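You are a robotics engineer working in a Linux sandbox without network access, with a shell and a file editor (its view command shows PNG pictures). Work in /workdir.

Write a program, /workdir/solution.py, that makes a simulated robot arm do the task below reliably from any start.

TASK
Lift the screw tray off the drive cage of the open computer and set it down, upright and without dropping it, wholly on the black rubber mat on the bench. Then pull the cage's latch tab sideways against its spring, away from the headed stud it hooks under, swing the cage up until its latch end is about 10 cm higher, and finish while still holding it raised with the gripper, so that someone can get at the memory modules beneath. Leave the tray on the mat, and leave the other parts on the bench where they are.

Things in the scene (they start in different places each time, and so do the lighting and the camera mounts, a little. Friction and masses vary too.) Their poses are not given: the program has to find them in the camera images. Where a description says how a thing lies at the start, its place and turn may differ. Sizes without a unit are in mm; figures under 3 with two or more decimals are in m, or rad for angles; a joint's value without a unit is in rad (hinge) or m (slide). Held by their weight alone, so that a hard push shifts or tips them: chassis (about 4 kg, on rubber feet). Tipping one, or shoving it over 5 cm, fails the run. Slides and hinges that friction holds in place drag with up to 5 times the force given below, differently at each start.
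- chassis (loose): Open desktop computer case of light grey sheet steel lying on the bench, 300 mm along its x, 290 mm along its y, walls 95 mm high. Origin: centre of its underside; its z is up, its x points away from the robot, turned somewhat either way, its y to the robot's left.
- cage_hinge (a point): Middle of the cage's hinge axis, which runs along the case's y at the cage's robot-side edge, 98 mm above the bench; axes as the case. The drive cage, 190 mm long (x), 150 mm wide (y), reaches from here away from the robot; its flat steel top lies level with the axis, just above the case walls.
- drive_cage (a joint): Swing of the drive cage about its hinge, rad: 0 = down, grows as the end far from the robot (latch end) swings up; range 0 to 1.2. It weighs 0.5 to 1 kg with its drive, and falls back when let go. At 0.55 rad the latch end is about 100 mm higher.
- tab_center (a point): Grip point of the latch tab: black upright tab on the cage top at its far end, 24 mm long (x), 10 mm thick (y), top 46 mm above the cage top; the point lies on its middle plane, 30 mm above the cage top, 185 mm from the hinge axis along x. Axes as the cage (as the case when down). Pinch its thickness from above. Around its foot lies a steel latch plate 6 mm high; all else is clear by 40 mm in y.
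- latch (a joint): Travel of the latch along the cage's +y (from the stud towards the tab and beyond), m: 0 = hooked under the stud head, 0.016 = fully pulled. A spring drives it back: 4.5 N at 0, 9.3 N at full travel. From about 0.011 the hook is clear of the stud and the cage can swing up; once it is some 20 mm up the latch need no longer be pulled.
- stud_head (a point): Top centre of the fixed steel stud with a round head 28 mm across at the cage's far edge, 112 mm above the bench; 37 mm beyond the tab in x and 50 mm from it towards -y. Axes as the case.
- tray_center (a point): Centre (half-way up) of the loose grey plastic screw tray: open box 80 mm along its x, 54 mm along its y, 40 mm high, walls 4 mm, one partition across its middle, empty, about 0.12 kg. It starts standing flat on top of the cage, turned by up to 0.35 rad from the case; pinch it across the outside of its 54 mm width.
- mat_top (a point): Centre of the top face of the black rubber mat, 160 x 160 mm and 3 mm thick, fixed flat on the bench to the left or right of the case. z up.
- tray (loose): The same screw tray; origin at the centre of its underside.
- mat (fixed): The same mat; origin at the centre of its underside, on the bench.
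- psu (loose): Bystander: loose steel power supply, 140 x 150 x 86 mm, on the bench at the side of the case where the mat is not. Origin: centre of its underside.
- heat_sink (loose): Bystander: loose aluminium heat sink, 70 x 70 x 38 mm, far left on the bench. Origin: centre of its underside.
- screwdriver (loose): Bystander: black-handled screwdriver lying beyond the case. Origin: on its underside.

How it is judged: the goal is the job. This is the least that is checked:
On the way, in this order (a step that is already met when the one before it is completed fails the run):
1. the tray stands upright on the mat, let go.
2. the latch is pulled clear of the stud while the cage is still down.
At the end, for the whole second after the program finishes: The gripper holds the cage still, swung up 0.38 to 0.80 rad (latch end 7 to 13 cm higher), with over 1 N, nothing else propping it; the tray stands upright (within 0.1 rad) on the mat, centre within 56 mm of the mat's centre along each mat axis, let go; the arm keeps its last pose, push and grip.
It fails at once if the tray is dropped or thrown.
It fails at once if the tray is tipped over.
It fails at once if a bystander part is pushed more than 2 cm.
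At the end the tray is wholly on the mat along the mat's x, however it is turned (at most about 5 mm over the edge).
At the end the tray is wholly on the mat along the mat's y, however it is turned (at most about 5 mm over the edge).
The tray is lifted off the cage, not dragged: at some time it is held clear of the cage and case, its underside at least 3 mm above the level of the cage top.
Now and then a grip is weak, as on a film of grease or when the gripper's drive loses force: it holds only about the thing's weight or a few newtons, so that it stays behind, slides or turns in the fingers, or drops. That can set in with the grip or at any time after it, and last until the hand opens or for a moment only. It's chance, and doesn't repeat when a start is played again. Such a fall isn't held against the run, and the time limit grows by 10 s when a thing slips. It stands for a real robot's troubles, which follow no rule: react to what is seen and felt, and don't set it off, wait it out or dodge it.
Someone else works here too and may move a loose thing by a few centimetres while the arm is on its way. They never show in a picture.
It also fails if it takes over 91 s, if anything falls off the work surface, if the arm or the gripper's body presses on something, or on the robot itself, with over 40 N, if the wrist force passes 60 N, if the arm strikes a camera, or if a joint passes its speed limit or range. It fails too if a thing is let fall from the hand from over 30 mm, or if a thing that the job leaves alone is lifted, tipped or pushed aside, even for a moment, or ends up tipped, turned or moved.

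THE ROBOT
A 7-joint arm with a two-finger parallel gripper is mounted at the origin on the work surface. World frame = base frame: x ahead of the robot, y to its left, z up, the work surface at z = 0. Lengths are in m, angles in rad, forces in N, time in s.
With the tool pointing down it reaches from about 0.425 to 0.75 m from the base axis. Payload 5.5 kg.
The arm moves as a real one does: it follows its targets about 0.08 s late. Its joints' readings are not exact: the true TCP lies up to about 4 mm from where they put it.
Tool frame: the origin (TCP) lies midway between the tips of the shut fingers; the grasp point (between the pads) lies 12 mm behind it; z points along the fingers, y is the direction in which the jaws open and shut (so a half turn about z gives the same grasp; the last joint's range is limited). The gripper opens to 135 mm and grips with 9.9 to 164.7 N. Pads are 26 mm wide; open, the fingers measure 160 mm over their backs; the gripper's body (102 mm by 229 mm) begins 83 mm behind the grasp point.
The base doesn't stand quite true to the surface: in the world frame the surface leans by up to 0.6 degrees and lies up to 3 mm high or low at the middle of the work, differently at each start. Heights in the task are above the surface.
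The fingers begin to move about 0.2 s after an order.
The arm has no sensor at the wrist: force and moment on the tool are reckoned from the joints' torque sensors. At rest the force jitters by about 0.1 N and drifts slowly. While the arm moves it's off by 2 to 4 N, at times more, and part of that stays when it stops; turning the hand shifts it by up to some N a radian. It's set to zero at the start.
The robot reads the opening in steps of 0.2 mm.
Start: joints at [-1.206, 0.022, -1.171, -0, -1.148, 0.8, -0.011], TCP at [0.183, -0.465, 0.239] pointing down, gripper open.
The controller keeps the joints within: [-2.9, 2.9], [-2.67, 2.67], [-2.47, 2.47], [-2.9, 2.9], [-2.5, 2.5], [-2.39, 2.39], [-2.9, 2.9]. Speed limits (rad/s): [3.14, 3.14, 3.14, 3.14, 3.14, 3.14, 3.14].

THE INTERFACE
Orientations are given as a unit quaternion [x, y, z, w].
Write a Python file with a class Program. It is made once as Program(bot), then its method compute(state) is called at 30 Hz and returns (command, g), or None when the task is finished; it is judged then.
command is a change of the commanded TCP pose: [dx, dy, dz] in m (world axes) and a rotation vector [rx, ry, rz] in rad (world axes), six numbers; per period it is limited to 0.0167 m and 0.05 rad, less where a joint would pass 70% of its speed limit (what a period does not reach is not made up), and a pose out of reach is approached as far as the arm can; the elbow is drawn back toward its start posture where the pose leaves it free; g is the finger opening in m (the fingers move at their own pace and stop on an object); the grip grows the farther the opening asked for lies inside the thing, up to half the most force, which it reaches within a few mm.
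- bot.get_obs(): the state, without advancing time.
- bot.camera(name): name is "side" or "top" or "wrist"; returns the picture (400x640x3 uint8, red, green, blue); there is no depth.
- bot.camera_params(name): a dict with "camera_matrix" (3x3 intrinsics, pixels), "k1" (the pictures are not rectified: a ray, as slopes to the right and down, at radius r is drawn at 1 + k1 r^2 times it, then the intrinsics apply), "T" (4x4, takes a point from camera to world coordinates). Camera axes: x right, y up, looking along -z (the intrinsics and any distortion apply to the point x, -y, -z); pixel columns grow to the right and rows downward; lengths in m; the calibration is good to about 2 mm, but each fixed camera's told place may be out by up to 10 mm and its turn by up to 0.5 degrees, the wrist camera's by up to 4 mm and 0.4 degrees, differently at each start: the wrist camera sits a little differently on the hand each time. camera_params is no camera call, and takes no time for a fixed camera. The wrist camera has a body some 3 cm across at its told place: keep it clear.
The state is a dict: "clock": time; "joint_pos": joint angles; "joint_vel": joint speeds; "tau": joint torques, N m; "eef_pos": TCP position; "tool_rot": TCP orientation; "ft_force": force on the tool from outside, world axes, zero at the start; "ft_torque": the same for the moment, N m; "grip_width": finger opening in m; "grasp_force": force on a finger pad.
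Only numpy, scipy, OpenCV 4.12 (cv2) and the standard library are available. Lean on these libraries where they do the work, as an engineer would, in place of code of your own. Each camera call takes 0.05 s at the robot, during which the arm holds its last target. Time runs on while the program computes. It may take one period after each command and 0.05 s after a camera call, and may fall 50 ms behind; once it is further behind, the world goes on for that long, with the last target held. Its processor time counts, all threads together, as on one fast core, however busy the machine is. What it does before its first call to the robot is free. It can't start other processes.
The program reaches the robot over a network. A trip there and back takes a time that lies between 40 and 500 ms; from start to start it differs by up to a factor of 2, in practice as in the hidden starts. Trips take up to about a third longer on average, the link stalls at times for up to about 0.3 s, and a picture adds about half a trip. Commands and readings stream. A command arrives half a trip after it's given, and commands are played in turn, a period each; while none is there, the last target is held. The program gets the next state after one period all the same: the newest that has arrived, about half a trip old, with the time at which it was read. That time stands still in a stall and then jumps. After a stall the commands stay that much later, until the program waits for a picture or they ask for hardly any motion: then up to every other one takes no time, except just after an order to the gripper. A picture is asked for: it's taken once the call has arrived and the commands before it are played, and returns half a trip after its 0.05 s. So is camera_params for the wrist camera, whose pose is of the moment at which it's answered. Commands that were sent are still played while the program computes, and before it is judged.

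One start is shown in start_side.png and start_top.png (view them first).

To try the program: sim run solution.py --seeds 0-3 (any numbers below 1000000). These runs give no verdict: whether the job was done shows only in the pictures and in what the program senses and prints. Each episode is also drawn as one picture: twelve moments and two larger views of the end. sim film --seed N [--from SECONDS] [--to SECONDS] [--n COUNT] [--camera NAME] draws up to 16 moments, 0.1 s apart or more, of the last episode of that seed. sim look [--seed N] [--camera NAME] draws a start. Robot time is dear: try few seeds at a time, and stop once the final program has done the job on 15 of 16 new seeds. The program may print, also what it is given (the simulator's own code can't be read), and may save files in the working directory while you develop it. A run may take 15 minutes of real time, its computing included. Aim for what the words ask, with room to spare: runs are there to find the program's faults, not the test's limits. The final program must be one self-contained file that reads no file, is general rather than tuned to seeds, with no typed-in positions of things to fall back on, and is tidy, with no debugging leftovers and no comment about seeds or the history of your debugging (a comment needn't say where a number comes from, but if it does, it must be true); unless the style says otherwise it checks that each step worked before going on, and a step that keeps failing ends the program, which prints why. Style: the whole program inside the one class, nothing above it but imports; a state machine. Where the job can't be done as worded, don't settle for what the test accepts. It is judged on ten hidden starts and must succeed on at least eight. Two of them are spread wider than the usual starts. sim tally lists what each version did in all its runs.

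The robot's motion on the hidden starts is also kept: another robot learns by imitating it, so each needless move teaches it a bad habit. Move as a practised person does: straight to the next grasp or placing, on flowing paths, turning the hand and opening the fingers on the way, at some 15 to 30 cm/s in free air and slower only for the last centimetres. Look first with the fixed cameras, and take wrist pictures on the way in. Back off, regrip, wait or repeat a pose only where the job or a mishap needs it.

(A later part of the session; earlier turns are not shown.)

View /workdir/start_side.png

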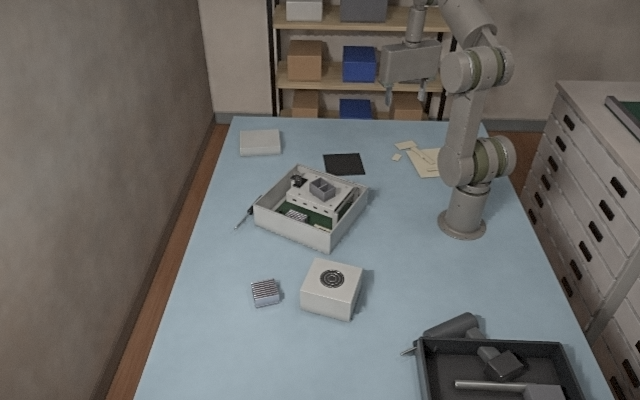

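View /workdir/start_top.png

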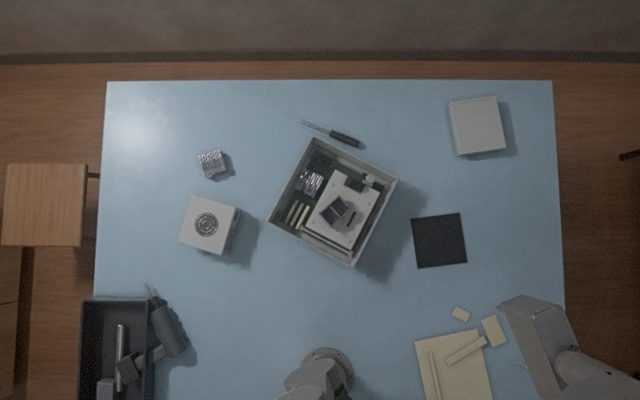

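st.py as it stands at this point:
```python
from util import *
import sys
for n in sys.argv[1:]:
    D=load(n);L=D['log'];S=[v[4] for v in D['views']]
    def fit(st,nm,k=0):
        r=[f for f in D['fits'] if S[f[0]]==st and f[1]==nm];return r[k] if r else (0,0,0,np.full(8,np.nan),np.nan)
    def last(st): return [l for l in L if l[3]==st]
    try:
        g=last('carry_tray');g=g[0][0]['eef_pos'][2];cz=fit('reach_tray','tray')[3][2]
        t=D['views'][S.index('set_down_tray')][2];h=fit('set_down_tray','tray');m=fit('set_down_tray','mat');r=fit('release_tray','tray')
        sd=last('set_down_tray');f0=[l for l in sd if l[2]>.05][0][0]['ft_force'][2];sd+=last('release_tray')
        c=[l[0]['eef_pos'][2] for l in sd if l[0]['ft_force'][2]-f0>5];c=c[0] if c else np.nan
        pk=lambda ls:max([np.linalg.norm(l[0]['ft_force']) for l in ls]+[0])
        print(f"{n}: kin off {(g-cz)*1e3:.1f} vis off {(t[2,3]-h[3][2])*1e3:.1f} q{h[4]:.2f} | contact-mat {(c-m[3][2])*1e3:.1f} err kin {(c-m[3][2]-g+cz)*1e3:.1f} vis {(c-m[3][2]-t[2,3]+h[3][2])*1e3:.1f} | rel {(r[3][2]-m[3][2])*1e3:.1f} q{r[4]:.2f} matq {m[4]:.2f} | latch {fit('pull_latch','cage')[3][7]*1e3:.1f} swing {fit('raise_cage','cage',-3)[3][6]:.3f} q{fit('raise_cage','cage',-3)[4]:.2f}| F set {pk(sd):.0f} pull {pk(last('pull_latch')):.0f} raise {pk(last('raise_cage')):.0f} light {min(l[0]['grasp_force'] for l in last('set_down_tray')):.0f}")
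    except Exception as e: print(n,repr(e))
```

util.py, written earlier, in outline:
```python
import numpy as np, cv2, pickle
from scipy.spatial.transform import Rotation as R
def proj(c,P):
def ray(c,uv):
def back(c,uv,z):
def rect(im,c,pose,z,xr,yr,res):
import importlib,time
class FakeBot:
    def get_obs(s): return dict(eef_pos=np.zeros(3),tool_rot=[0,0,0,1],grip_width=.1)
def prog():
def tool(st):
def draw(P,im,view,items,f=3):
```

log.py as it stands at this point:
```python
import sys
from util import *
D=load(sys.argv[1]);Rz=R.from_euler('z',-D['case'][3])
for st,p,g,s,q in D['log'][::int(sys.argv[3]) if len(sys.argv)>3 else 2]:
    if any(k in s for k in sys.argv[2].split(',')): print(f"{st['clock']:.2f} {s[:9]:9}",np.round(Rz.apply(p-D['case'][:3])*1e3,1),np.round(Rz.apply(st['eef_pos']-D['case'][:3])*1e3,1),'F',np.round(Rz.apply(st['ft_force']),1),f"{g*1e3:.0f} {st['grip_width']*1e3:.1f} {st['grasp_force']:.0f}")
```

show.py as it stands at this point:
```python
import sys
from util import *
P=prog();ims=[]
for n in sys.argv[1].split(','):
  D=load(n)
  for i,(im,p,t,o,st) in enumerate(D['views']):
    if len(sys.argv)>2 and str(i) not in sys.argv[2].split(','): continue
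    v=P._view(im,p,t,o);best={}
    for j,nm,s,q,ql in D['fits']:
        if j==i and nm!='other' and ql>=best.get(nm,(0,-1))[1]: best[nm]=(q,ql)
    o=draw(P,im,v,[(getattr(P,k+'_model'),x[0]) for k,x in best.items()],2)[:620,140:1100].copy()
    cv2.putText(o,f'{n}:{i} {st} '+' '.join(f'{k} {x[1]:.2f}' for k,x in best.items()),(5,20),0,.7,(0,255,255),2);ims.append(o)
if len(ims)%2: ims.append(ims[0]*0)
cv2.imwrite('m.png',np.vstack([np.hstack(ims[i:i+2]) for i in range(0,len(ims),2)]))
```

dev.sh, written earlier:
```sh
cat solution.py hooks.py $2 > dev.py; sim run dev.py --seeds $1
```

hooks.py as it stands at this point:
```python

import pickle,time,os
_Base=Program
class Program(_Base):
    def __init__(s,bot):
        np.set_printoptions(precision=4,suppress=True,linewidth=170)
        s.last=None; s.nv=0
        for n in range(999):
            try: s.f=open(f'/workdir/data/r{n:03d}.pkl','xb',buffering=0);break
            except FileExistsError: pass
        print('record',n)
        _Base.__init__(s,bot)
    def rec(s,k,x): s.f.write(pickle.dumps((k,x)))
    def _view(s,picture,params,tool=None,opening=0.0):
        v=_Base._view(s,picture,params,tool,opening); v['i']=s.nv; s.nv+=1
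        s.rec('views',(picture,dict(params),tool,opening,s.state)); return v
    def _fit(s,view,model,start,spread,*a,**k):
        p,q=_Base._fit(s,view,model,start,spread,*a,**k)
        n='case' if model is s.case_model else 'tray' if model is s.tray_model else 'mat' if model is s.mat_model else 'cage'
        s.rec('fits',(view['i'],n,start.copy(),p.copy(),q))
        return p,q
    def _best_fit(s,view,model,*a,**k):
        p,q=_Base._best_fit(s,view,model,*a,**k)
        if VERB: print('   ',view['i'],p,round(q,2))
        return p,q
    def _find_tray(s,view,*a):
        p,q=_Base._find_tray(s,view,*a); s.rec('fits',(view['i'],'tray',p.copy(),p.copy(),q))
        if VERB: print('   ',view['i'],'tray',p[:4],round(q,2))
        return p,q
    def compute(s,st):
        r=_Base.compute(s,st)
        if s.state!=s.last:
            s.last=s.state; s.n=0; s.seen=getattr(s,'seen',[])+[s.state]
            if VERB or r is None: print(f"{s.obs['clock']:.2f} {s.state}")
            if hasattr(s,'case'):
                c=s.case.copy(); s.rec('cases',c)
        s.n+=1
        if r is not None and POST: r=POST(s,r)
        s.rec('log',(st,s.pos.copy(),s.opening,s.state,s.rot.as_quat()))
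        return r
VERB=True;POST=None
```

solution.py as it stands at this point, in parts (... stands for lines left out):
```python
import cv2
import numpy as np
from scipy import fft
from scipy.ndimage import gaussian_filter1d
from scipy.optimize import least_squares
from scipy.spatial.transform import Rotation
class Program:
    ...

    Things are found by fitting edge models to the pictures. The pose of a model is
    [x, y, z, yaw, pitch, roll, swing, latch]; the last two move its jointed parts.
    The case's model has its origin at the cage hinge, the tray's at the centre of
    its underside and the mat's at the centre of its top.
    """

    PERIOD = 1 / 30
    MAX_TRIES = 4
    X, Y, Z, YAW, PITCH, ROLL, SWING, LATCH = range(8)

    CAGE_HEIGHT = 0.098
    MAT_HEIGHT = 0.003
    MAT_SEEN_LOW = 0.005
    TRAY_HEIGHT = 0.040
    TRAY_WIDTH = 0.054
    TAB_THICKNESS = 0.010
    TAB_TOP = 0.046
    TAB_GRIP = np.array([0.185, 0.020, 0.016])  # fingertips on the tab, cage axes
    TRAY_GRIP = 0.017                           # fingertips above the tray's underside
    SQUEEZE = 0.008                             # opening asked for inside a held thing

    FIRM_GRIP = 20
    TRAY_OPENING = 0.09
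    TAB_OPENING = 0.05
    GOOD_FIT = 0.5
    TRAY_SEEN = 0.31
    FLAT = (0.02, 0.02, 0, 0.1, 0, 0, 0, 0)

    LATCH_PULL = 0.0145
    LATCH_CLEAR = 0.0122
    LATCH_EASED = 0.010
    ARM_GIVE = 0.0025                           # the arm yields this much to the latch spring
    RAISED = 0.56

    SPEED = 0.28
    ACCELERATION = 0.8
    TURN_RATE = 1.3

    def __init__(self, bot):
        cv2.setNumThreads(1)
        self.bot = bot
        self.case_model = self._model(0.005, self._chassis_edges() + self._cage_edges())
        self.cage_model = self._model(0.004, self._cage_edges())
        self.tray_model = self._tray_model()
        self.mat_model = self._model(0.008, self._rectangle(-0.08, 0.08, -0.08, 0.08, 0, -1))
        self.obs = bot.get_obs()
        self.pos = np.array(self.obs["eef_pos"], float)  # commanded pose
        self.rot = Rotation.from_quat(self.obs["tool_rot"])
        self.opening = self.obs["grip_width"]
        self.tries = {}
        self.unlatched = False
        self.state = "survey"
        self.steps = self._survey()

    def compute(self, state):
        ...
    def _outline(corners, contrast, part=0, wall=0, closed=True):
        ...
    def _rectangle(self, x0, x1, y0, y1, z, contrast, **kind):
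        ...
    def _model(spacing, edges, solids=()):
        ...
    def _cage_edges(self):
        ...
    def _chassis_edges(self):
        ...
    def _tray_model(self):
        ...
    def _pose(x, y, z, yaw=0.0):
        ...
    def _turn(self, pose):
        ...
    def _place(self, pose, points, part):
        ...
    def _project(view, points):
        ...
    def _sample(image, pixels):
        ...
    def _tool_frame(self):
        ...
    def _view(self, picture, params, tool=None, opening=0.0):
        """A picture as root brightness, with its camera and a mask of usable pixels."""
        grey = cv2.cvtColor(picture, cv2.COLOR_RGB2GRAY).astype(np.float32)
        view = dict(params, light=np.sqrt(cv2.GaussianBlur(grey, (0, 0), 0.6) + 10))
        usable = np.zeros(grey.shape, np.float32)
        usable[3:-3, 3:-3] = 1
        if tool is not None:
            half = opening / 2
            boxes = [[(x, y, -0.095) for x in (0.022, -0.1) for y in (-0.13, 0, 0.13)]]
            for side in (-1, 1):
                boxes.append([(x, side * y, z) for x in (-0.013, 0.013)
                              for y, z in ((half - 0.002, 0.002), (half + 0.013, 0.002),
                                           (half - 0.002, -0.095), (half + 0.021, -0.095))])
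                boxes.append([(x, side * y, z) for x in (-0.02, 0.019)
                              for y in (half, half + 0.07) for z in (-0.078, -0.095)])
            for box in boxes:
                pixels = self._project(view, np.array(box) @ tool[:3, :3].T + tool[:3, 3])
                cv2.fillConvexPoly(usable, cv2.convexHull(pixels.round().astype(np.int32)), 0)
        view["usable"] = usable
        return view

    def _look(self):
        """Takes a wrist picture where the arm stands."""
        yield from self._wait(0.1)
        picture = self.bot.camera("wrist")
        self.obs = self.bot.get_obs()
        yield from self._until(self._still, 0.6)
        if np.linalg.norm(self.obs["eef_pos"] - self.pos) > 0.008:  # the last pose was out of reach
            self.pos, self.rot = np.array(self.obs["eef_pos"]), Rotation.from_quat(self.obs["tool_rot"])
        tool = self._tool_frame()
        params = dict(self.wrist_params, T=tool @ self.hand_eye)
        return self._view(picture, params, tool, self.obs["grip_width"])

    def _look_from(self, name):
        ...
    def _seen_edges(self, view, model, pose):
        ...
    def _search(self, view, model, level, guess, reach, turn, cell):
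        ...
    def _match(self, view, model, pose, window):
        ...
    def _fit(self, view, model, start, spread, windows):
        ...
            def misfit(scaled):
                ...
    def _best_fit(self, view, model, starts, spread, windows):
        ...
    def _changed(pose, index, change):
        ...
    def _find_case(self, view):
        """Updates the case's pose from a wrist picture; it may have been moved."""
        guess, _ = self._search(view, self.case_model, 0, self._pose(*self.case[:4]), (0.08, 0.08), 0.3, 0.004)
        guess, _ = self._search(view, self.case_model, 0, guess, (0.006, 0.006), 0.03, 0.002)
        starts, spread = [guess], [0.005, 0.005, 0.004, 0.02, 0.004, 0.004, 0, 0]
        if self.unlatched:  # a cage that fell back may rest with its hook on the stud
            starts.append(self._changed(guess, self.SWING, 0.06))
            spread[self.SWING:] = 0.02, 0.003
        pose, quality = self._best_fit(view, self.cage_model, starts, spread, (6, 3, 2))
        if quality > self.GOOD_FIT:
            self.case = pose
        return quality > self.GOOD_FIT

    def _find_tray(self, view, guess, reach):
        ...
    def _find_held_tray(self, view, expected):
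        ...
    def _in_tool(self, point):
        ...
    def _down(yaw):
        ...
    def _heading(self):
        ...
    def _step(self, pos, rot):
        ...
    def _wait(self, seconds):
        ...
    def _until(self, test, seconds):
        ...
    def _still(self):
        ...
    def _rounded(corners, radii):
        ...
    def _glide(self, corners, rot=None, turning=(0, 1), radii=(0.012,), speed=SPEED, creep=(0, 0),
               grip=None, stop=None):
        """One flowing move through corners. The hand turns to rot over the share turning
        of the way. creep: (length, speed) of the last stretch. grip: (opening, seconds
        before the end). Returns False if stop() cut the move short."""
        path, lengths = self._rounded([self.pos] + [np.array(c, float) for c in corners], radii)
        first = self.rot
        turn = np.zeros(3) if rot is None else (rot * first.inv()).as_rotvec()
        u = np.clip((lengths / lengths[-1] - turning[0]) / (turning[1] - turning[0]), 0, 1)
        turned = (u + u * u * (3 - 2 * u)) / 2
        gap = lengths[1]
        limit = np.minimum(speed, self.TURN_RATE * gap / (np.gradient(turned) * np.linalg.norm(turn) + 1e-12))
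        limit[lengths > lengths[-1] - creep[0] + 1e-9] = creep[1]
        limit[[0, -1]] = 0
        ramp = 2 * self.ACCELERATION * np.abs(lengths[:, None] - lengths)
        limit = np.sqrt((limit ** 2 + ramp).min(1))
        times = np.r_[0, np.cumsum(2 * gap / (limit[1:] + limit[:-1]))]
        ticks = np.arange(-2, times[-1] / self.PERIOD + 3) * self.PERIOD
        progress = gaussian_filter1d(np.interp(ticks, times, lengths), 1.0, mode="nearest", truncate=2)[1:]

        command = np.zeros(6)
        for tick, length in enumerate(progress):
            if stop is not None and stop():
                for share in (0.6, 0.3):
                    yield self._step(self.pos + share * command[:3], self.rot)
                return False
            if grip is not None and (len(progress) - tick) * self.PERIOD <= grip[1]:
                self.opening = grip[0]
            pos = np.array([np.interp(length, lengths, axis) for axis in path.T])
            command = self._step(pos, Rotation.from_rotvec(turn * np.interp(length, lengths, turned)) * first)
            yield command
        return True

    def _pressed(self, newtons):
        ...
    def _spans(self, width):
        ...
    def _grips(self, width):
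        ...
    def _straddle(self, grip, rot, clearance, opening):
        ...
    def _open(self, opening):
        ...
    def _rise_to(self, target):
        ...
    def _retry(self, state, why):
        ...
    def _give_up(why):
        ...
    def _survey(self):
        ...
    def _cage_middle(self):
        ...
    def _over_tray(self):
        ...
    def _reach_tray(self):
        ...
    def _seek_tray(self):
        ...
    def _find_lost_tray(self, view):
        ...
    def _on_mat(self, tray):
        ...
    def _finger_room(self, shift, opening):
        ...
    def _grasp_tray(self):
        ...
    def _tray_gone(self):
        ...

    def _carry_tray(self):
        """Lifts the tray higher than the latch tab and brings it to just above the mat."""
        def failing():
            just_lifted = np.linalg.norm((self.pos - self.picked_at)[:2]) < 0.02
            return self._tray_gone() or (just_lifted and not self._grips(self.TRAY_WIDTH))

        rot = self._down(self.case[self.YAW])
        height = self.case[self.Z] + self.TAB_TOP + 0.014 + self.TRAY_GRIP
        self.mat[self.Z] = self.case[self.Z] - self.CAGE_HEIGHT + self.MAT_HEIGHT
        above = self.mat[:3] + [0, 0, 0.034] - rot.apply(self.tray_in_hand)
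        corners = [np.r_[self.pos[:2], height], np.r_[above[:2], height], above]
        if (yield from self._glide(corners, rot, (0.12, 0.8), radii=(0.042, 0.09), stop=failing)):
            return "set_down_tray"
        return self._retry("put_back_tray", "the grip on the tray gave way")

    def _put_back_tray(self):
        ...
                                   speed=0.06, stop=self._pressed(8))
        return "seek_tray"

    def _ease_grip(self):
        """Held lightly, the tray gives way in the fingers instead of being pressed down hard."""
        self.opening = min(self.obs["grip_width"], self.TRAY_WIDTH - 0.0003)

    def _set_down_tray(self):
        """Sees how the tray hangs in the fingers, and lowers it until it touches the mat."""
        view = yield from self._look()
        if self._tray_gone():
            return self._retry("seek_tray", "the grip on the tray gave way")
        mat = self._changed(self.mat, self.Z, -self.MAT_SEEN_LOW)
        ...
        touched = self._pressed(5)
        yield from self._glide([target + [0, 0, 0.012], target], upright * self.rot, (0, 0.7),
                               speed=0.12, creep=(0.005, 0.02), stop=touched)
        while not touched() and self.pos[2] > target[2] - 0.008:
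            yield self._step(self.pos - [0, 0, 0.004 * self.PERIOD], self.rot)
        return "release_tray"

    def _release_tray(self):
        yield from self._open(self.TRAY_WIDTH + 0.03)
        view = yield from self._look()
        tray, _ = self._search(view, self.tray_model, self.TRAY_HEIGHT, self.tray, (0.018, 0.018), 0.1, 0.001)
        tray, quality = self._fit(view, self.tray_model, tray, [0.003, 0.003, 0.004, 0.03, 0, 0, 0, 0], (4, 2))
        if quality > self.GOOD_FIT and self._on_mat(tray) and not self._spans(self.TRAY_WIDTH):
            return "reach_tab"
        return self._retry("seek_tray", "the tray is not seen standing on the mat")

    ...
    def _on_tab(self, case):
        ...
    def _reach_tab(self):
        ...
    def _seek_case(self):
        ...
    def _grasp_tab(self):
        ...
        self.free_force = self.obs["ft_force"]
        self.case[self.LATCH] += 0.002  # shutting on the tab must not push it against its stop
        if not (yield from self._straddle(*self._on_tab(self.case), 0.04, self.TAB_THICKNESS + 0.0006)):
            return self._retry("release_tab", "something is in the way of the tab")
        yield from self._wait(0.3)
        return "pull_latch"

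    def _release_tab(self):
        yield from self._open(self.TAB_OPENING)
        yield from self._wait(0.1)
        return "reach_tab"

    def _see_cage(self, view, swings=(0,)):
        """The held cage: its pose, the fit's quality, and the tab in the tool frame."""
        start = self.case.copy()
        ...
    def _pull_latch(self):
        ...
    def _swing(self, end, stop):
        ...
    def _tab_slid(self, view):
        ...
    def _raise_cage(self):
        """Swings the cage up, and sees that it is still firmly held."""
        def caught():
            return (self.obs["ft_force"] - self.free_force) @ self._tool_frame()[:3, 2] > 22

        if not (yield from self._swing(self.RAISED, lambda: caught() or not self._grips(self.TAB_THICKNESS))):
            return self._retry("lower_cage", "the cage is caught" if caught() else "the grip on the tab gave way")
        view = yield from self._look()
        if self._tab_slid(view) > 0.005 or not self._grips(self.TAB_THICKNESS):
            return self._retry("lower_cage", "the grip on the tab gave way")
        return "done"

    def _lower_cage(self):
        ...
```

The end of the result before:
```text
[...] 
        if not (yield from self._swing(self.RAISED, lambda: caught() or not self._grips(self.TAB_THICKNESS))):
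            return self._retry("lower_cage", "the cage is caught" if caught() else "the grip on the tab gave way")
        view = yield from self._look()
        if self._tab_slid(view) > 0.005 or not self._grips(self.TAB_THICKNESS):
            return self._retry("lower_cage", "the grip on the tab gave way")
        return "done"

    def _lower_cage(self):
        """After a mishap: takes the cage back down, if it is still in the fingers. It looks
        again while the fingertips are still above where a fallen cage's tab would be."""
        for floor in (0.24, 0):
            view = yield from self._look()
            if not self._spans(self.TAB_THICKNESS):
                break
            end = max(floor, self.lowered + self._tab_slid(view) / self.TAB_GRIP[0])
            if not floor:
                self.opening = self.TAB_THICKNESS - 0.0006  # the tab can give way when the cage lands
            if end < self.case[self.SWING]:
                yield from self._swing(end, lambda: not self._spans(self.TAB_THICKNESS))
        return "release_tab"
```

```bash
cd /workdir; python3 - <<'E'
s=open('solution.py').read()
def rep(a,b,n=1):
    global s
    assert a in s,a
    s=s.replace(a,b,n)
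a=s.index("    PERIOD = 1 / 30");b=s.index("    def __init__")
s=s[:a]+'''    PERIOD = 1 / 30
    MAX_TRIES = 4
    Z, YAW, PITCH, ROLL, SWING, LATCH = range(2, 8)  # places in a pose

    # Sizes of the things
    CAGE_HEIGHT = 0.098
    MAT_HEIGHT = 0.003
    TRAY_HEIGHT = 0.040
    TRAY_WIDTH = 0.054
    TAB_THICKNESS = 0.010
    TAB_TOP = 0.046

    # Grasps
    TRAY_GRIP = 0.017                           # fingertips above the tray's underside
    TAB_GRIP = np.array([0.185, 0.020, 0.016])  # fingertips on the tab, from the hinge
    TRAY_OPENING = 0.09
    TAB_OPENING = 0.05
    SQUEEZE = 0.008                             # how far inside a held thing the opening is asked for
    FIRM_GRIP = 20                              # least pad force of a sound grip

    # Latch and cage
    LATCH_PULL = 0.0145
    LATCH_CLEAR = 0.0122
    LATCH_EASED = 0.010
    ARM_GIVE = 0.0025                           # the arm yields about this much to the latch spring
    RAISED = 0.56

    # Vision
    GOOD_FIT = 0.5                              # least quality of a fit that is believed
    TRAY_SEEN = 0.32                            # least search score of a tray that is believed
    MAT_SEEN_LOW = 0.005                        # the mat's fitted height lies this far below where it is felt
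    FLAT = (0.02, 0.02, 0, 0.1, 0, 0, 0, 0)     # spread of a fit at a known height

    # Motion
    SPEED = 0.28
    ACCELERATION = 0.8
    TURN_RATES = np.array([0.55, 0.55, 1.3])    # about the world's axes

'''+s[b:]
rep('''        limit = np.minimum(speed, self.TURN_RATE * gap / (np.gradient(turned) * np.linalg.norm(turn) + 1e-12))''',
'''        turn_time = np.linalg.norm(turn / self.TURN_RATES)
        limit = np.minimum(speed, gap / (np.gradient(turned) * turn_time + 1e-12))''')
rep('''        if np.linalg.norm(self.obs["eef_pos"] - self.pos) > 0.008:  # the last pose was out of reach
            self.pos, self.rot = np.array(self.obs["eef_pos"]), Rotation.from_quat(self.obs["tool_rot"])
''','''        pos, rot = np.array(self.obs["eef_pos"]), Rotation.from_quat(self.obs["tool_rot"])
        if np.linalg.norm(pos - self.pos) > 0.009 or (rot * self.rot.inv()).magnitude() > 0.05:
            self.pos, self.rot = pos, rot  # the controller cut a command short
''')
rep('''        rot = self._down(self.case[self.YAW])
        height''','''        # The hand does half its turn towards the tab now, and half on the way back.
        turn = (self._down(self.case[self.YAW]) * self.rot.inv()).as_rotvec()[2]
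        rot = self._down(self._heading() + turn / 2)
        height''')
rep('''            starts.append(self._changed(guess, self.SWING, 0.06))
            spread[self.SWING:] = 0.02, 0.003''','''            starts.append(self._changed(guess, self.SWING, 0.05))
            spread[self.Z], spread[self.SWING], spread[self.LATCH] = 0.0005, 0.03, 0.003''')
rep('''        self.unlatched = False
''','''        self.wrist_params = self.hand_eye = None
        self.case = self.tray = self.mat = None     # poses, as last seen or commanded
        self.picked_at = self.tray_in_hand = None   # where the tray was gripped, and its origin in the tool frame
        self.free_force = self.tab_in_hand = None   # the force before the tab was touched; the tab in the tool frame
        self.lowered = self.pulled = None           # swing and latch travel from which the cage is raised
        self.unlatched = False
''')
rep('''        return "done"
''','''        print("Done: the tray stands on the mat and the cage is held raised.")
        return "done"
''')
rep('''    def _release_tray(self):
''','''    def _release_tray(self):
        """Lets go, and sees that the tray stands on the mat."""
''')
rep('''    def _release_tab(self):
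''','''    def _release_tab(self):
        """After a mishap: lets go of the tab, to grip it afresh."""
''')
rep('''            half = opening / 2
            boxes''','''            half = opening / 2  # hide the gripper's body, its fingers and their carriages
            boxes''')
open('solution.py','w').write(s)
h=open('hooks.py').read().replace("if hasattr(s,'case'):","if s.case is not None:");open('hooks.py','w').write(h)
E
echo "VERB=False" > x_q.py; sh dev.sh 200-207 x_q.py | grep -v drawn; python3 st.py $(seq 12 19)
cat > mv.py <<'E'
from util import *
import sys
for n in sys.argv[1:]:
    D=load(n);F=D['fits'];S=[v[4] for v in D['views']]
    c0=[f for f in F if f[0]==0 and f[1]=='case'][0][3];t0=[f for f in F if f[0]==0 and f[1]=='tray'][0]
    c1=[f for f in F if f[0]==1 and f[1]=='cage'][0];t1=[f for f in F if f[0]==1 and f[1]=='tray'][0]
    c2=[f for f in F if S[f[0]]=='reach_tab' and f[1]=='cage'][0];c3=[f for f in F if f[1]=='cage'][-4]
    i=S.index('set_down_tray');h=max([f for f in F if f[0]==i and f[1]=='tray'],key=lambda f:f[4]);T=D['views'][i][2]
    k=[0,1,3];m=lambda a:np.round(a[k]*1e3).astype(int)
    print(n,'case top->wrist',m(c1[3]-c0),f'q{c1[4]:.2f}','tray',m(t1[3]-t0[3]),f's{t0[4]:.2f} {t1[4]:.2f}','case->tab',m(c2[3]-c1[3]),'->end',m(c3[3]-c2[3]),'in hand',np.round((h[3][:3]-T[:3,3])@T[:3,:3]*1e3,1))
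E
python3 mv.py $(seq 12 19)
```

```text
seed 200: ran (20.17 s, 0.45 s of it while the program computed)
  peaks (forces smoothed over 0.04 s; joint_speed as a share of its limit): {'wrist_N': 34.39, 'joint_speed': 0.39}
  printed:
    record 12
    Done: the tray stands on the mat and the cage is held raised.
    18.63 done
seed 201: ran (18.92 s, 0.38 s of it while the program computed)
  peaks (forces smoothed over 0.04 s; joint_speed as a share of its limit): {'wrist_N': 22.59, 'joint_speed': 0.44}
  printed:
    record 13
    Done: the tray stands on the mat and the cage is held raised.
    17.47 done
seed 202: ran (19.46 s, 0.46 s of it while the program computed)
  peaks (forces smoothed over 0.04 s; joint_speed as a share of its limit): {'wrist_N': 22.72, 'joint_speed': 0.41}
  printed:
    record 14
    Done: the tray stands on the mat and the cage is held raised.
    17.97 done
seed 203: ran (20.2 s, 0.42 s of it while the program computed)
  peaks (forces smoothed over 0.04 s; joint_speed as a share of its limit): {'wrist_N': 28.8, 'joint_speed': 0.39}
  printed:
    record 15
    Done: the tray stands on the mat and the cage is held raised.
    18.67 done
seed 204: ran (20.2 s, 0.34 s of it while the program computed)
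  peaks (forces smoothed over 0.04 s; joint_speed as a share of its limit): {'wrist_N': 28.58, 'joint_speed': 0.29}
  printed:
    record 16
    Done: the tray stands on the mat and the cage is held raised.
    18.73 done
seed 205: ran (20.3 s, 0.54 s of it while the program computed)
  peaks (forces smoothed over 0.04 s; joint_speed as a share of its limit): {'wrist_N': 25.58, 'joint_speed': 0.42}
  printed:
    record 17
    Done: the tray stands on the mat and the cage is held raised.
    18.79 done
seed 206: ran (20.04 s, 0.53 s of it while the program computed)
  peaks (forces smoothed over 0.04 s; joint_speed as a share of its limit): {'wrist_N': 23.49, 'joint_speed': 0.35}
  printed:
    record 18
    Done: the tray stands on the mat and the cage is held raised.
    18.58 done
seed 207: ran (21.07 s, 0.51 s of it while the program computed)
  peaks (forces smoothed over 0.04 s; joint_speed as a share of its limit): {'wrist_N': 20.53, 'joint_speed': 0.27}
  printed:
    record 19
    Done: the tray stands on the mat and the cage is held raised.
    19.57 done
8 run
12: kin off 17.4 vis off 15.9 q0.79 | contact-mat 20.8 err kin 3.4 vis 4.9 | rel 4.9 q0.82 matq 0.98 | latch 11.1 swing 0.531 q0.70| F set 32 pull 12 raise 27 light 20
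13: kin off 17.4 vis off 16.7 q0.76 | contact-mat 21.9 err kin 4.6 vis 5.2 | rel 4.2 q0.79 matq 1.00 | latch 16.1 swing 0.538 q0.62| F set 15 pull 13 raise 17 light 14
14: kin off 17.3 vis off 16.1 q0.77 | contact-mat 21.4 err kin 4.2 vis 5.3 | rel 5.9 q0.73 matq 1.00 | latch 15.9 swing 0.527 q0.83| F set 15 pull 10 raise 25 light 14
15: kin off 17.4 vis off 19.4 q0.79 | contact-mat 23.7 err kin 6.3 vis 4.3 | rel 4.4 q0.87 matq 1.00 | latch 15.2 swing 0.535 q0.81| F set 26 pull 9 raise 18 light 19
16: kin off 17.2 vis off 16.5 q0.80 | contact-mat 21.7 err kin 4.4 vis 5.2 | rel 6.2 q0.84 matq 1.00 | latch 14.1 swing 0.536 q0.90| F set 19 pull 10 raise 33 light 11
17: kin off 17.2 vis off 17.1 q0.72 | contact-mat 21.4 err kin 4.1 vis 4.3 | rel 4.8 q0.82 matq 1.00 | latch 12.4 swing 0.538 q0.83| F set 25 pull 7 raise 14 light 20
18: kin off 17.7 vis off 16.0 q0.72 | contact-mat 20.0 err kin 2.3 vis 4.1 | rel 3.5 q0.80 matq 1.00 | latch 11.4 swing 0.547 q0.80| F set 23 pull 12 raise 14 light 28
19: kin off 17.4 vis off 16.1 q0.61 | contact-mat 21.0 err kin 3.6 vis 4.9 | rel 4.7 q0.67 matq 0.98 | latch 15.2 swing 0.542 q0.95| F set 11 pull 7 raise 22 light 15
12 case top->wrist [0 7 3] q0.88 tray [2 7 0] s0.28 0.41 case->tab [ 1 -2 -1] ->end [-1  1  3] in hand [ 0.5 -0.5 16.4]
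13 case top->wrist [-2 -7 -1] q0.85 tray [ -5  -6 -52] s0.32 0.52 case->tab [ 0  2 -1] ->end [0 1 2] in hand [-0.3 -0.5 16.7]
14 case top->wrist [-7 -1  2] q0.90 tray [-7 -2  0] s0.30 0.45 case->tab [3 3 0] ->end [0 0 6] in hand [ 1.1 -1.2 16.4]
15 case top->wrist [ -1 -14  -5] q0.71 tray [  0 -13  40] s0.38 0.37 case->tab [ 0 -1  1] ->end [ 0 -1  4] in hand [-1.1  0.9 19.4]
16 case top->wrist [-12   2   6] q0.77 tray [-10   2  52] s0.35 0.47 case->tab [ 4  0 -1] ->end [ 0  1 -1] in hand [-0.1 -0.8 16.9]
17 case top->wrist [-5 -3 -2] q0.82 tray [ -6  -1 -52] s0.38 0.49 case->tab [-3 -3 -1] ->end [-2  0  1] in hand [-0.8 -1.7 18.3]
18 case top->wrist [-1  2  0] q0.56 tray [-1 -2 40] s0.36 0.44 case->tab [-1 -8  1] ->end [-1  1  1] in hand [-0.   0.4 16. ]
19 case top->wrist [ 1 -1 -9] q0.83 tray [1 0 0] s0.37 0.44 case->tab [0 3 1] ->end [ 0  2 -1] in hand [ 0.3 -2.1 16.5]
```

```bash
cd /workdir; cat > give.py <<'E'
from util import *
import sys
for n in sys.argv[1:]:
    D=load(n);F=D['fits'];S=[v[4] for v in D['views']];i=S.index('pull_latch');T=D['views'][i][2]
    f=[f for f in F if f[0]==i][0];st=f[2];ey=R.from_euler('z',st[3]).apply([0,1,0])
    tr=(T[:3,3]-st[:3])@ey-.02;cmd=st[7]+(.0025 if int(n)>8 else .0015)
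    L=[l for l in D['log'] if l[3]=='pull_latch'];l=L[2];r=T[:2,3];ang=np.arctan2(r[1],r[0])-st[3]
    g=[l for l in D['log'] if l[3]=='grasp_tab'][2]
    print(n,f'cmd {cmd*1e3:.1f} eef {tr*1e3:.1f} give {(cmd-tr)*1e3:.1f} seen {f[3][7]*1e3:.1f} viserr {(f[3][7]-tr)*1e3:.1f} ang {ang:.2f} r {np.hypot(*r):.2f} hover lag {(g[1]-g[0]["eef_pos"])@ey*1e3:.1f}')
E
python3 give.py 4 5 6 7 8 9 10 11 $(seq 12 19); python3 log.py 12 set,release 3; python3 log.py 16 raise 3; python3 show.py 18,12 1,5
```

View /workdir/m.png

```text
4 cmd 15.5 eef 11.9 give 3.6 seen 12.4 viserr 0.5 ang 0.09 r 0.66 hover lag 0.7
5 cmd 15.5 eef 13.2 give 2.3 seen 13.1 viserr -0.2 ang 0.13 r 0.62 hover lag -0.2
6 cmd 15.5 eef 14.2 give 1.3 seen 14.7 viserr 0.5 ang 0.08 r 0.66 hover lag 1.7
7 cmd 15.5 eef 13.7 give 1.8 seen 14.4 viserr 0.7 ang 0.42 r 0.62 hover lag 2.0
8 cmd 15.5 eef 10.1 give 5.4 seen 10.3 viserr 0.3 ang 0.07 r 0.61 hover lag -0.7
9 cmd 17.0 eef 12.3 give 4.7 seen 12.9 viserr 0.6 ang 0.46 r 0.58 hover lag -0.2
10 cmd 17.0 eef 15.2 give 1.8 seen 14.8 viserr -0.3 ang 0.14 r 0.62 hover lag 1.3
11 cmd 17.0 eef 13.5 give 3.5 seen 15.6 viserr 2.1 ang -0.16 r 0.65 hover lag 0.6
12 cmd 17.0 eef 11.2 give 5.8 seen 11.1 viserr -0.0 ang -0.11 r 0.61 hover lag -0.1
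13 cmd 17.0 eef 14.6 give 2.4 seen 16.1 viserr 1.6 ang -0.24 r 0.58 hover lag 0.7
14 cmd 17.0 eef 14.9 give 2.1 seen 15.9 viserr 1.1 ang -0.12 r 0.61 hover lag 0.7
15 cmd 17.0 eef 14.4 give 2.6 seen 15.2 viserr 0.8 ang 0.15 r 0.62 hover lag 0.3
16 cmd 17.0 eef 14.6 give 2.4 seen 14.1 viserr -0.4 ang 0.01 r 0.59 hover lag -0.0
17 cmd 17.0 eef 12.6 give 4.4 seen 12.4 viserr -0.3 ang 0.39 r 0.60 hover lag -0.4
18 cmd 17.0 eef 12.6 give 4.4 seen 11.4 viserr -1.2 ang 0.15 r 0.65 hover lag 0.0
19 cmd 17.0 eef 15.2 give 1.8 seen 15.2 viserr 0.0 ang -0.13 r 0.59 hover lag 1.2
7.22 set_down_ [ -62.6 -207.5  -45.7] [ -62.1 -205.8   -7.3] F [-0.5 -1.5 -2. ] 46 53.6 82
7.97 set_down_ [ -62.5 -207.1  -46.6] [ -63.1 -208.5  -44.9] F [ 0.4 -0.6 -1.1] 54 53.6 82
8.06 set_down_ [ -61.8 -204.8  -52.6] [ -63.1 -208.5  -45. ] F [ 0.6 -0.5 -1.1] 54 53.6 82
8.15 set_down_ [ -60.7 -200.8  -63.3] [ -63.1 -208.5  -45. ] F [ 0.5 -0.6 -0.7] 54 53.6 82
8.25 set_down_ [ -60.1 -198.8  -73.2] [ -63.1 -208.5  -45.1] F [ 0.4 -0.6 -0.8] 54 53.6 82
8.34 set_down_ [ -60.  -198.5  -77.1] [ -63.2 -208.1  -45.8] F [-0.3  0.2 -0.4] 54 53.6 82
8.46 set_down_ [ -60.  -198.4  -79.1] [ -62.7 -206.9  -51.6] F [ 1.  -0.6 -0.6] 54 54.1 23
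8.55 set_down_ [ -60.  -198.4  -80.3] [ -62.  -203.5  -61.3] F [ 0.2 -1.1 -0.9] 54 54.1 20
8.60 set_down_ [ -60.  -198.4  -80.6] [ -61.7 -201.7  -66.9] F [-1.3 -0.8 -2.7] 54 54.1 20
8.76 set_down_ [ -60.  -198.4  -81. ] [ -60.8 -199.3  -76.9] F [ 0.6 -0.3 -1.7] 54 54.1 20
8.84 set_down_ [ -60.  -198.4  -81.4] [ -60.4 -199.1  -78.4] F [1.9 0.4 0.6] 54 54.1 20
8.92 set_down_ [ -60.  -198.4  -81.8] [ -60.1 -199.1  -79.3] F [0.6 0.3 0.4] 54 54.1 20
9.06 set_down_ [ -60.  -198.4  -82.2] [ -59.9 -198.9  -80.1] F [ 1.2 -0.1 -0.4] 54 54.1 20
9.10 set_down_ [ -60.  -198.4  -82.6] [ -59.9 -198.9  -80.2] F [ 1.4 -0.1 -0.3] 54 54.1 20
9.26 set_down_ [ -60.  -198.4  -83. ] [ -60.  -198.7  -80.8] F [ 1.8 -0.5 -0. ] 54 54.1 20
9.31 set_down_ [ -60.  -198.4  -83.4] [ -60.  -198.7  -81. ] F [ 1.6 -0.9 -0.2] 54 54.1 20
9.47 release_t [ -60.  -198.4  -83.5] [ -60.1 -198.7  -81.2] F [-1.8  0.  12. ] 84 54.1 20
9.57 release_t [ -60.  -198.4  -83.5] [ -60.  -198.7  -81.3] F [-3.4  1.4 19. ] 84 54.1 20
9.67 release_t [ -60.  -198.4  -83.5] [ -60.  -198.7  -81.3] F [-5.3  2.9 25.9] 84 54.1 20
9.76 release_t [ -60.  -198.4  -83.5] [ -60.  -198.7  -81.3] F [-6.6  4.1 31.5] 84 54.1 20
15.78 raise_cag [185.   37.   16.1] [185.1  28.7  16.5] F [-0.3 -9.1  2.9] 2 10.7 3
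16.38 raise_cag [185.   37.   16.5] [185.1  34.6  16.5] F [  3.  -12.5   1.7] 2 9.7 82
16.48 raise_cag [184.8  37.   18.1] [185.1  34.6  16.5] F [  2.9 -12.4   1.7] 2 9.7 82
16.57 raise_cag [184.5  37.   21.4] [185.1  34.6  16.5] F [  2.9 -12.4   1.7] 2 9.7 82
16.68 raise_cag [183.8  37.   26.7] [185.1  34.6  16.5] F [ -0.1 -12.3   6.8] 2 9.7 82
16.79 raise_cag [182.6  36.9  33.9] [185.2  34.6  16.3] F [ -3.  -12.1  24.7] 2 9.7 82
16.88 raise_cag [180.7  36.3  42.7] [185.1  34.6  16.5] F [ -2.6 -12.2   3.8] 2 9.7 82
16.94 raise_cag [178.1  34.   52.6] [184.9  34.6  16.9] F [  0.6 -11.   -3.9] 2 9.7 82
17.08 raise_cag [174.7  31.6  63. ] [184.1  34.6  24. ] F [ 1.2 -9.  -1.3] 2 9.7 82
17.19 raise_cag [170.6  29.9  73.5] [182.7  34.6  32.6] F [  1.2 -10.8  -2.6] 2 9.7 82
17.27 raise_cag [166.   29.9  83.3] [181.3  34.6  39.7] F [ 2.4 -8.9 -3.1] 2 9.7 82
17.37 raise_cag [161.3  29.9  92. ] [178.7  34.1  50. ] F [ 0.7 -9.9 -3.4] 2 9.7 82
17.49 raise_cag [157.   29.8  99.2] [175.7  32.3  59.6] F [ 4.6 -8.9 -3.8] 2 9.7 82
17.57 raise_cag [153.4  29.8 104.7] [173.6  30.7  65.2] F [ 4.  -9.7 -2.8] 2 9.7 82
17.69 raise_cag [150.7  29.8 108.6] [168.2  30.9  77.9] F [ 1.7 -7.2 -3.3] 2 9.7 82
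17.78 raise_cag [149.   29.8 110.8] [163.9  30.9  86.4] F [ 1.3 -8.6 -4.4] 2 9.7 82
17.89 raise_cag [148.4  29.8 111.7] [159.2  30.9  94.8] F [ 1.2 -8.6 -3.6] 2 9.7 82
17.91 raise_cag [148.2  29.8 111.9] [158.5  30.9  95.9] F [ 2.4 -8.2 -3.9] 2 9.7 82
17.91 raise_cag [148.2  29.8 111.9] [158.5  30.9  95.9] F [ 2.4 -8.2 -3.9] 2 9.7 82
```

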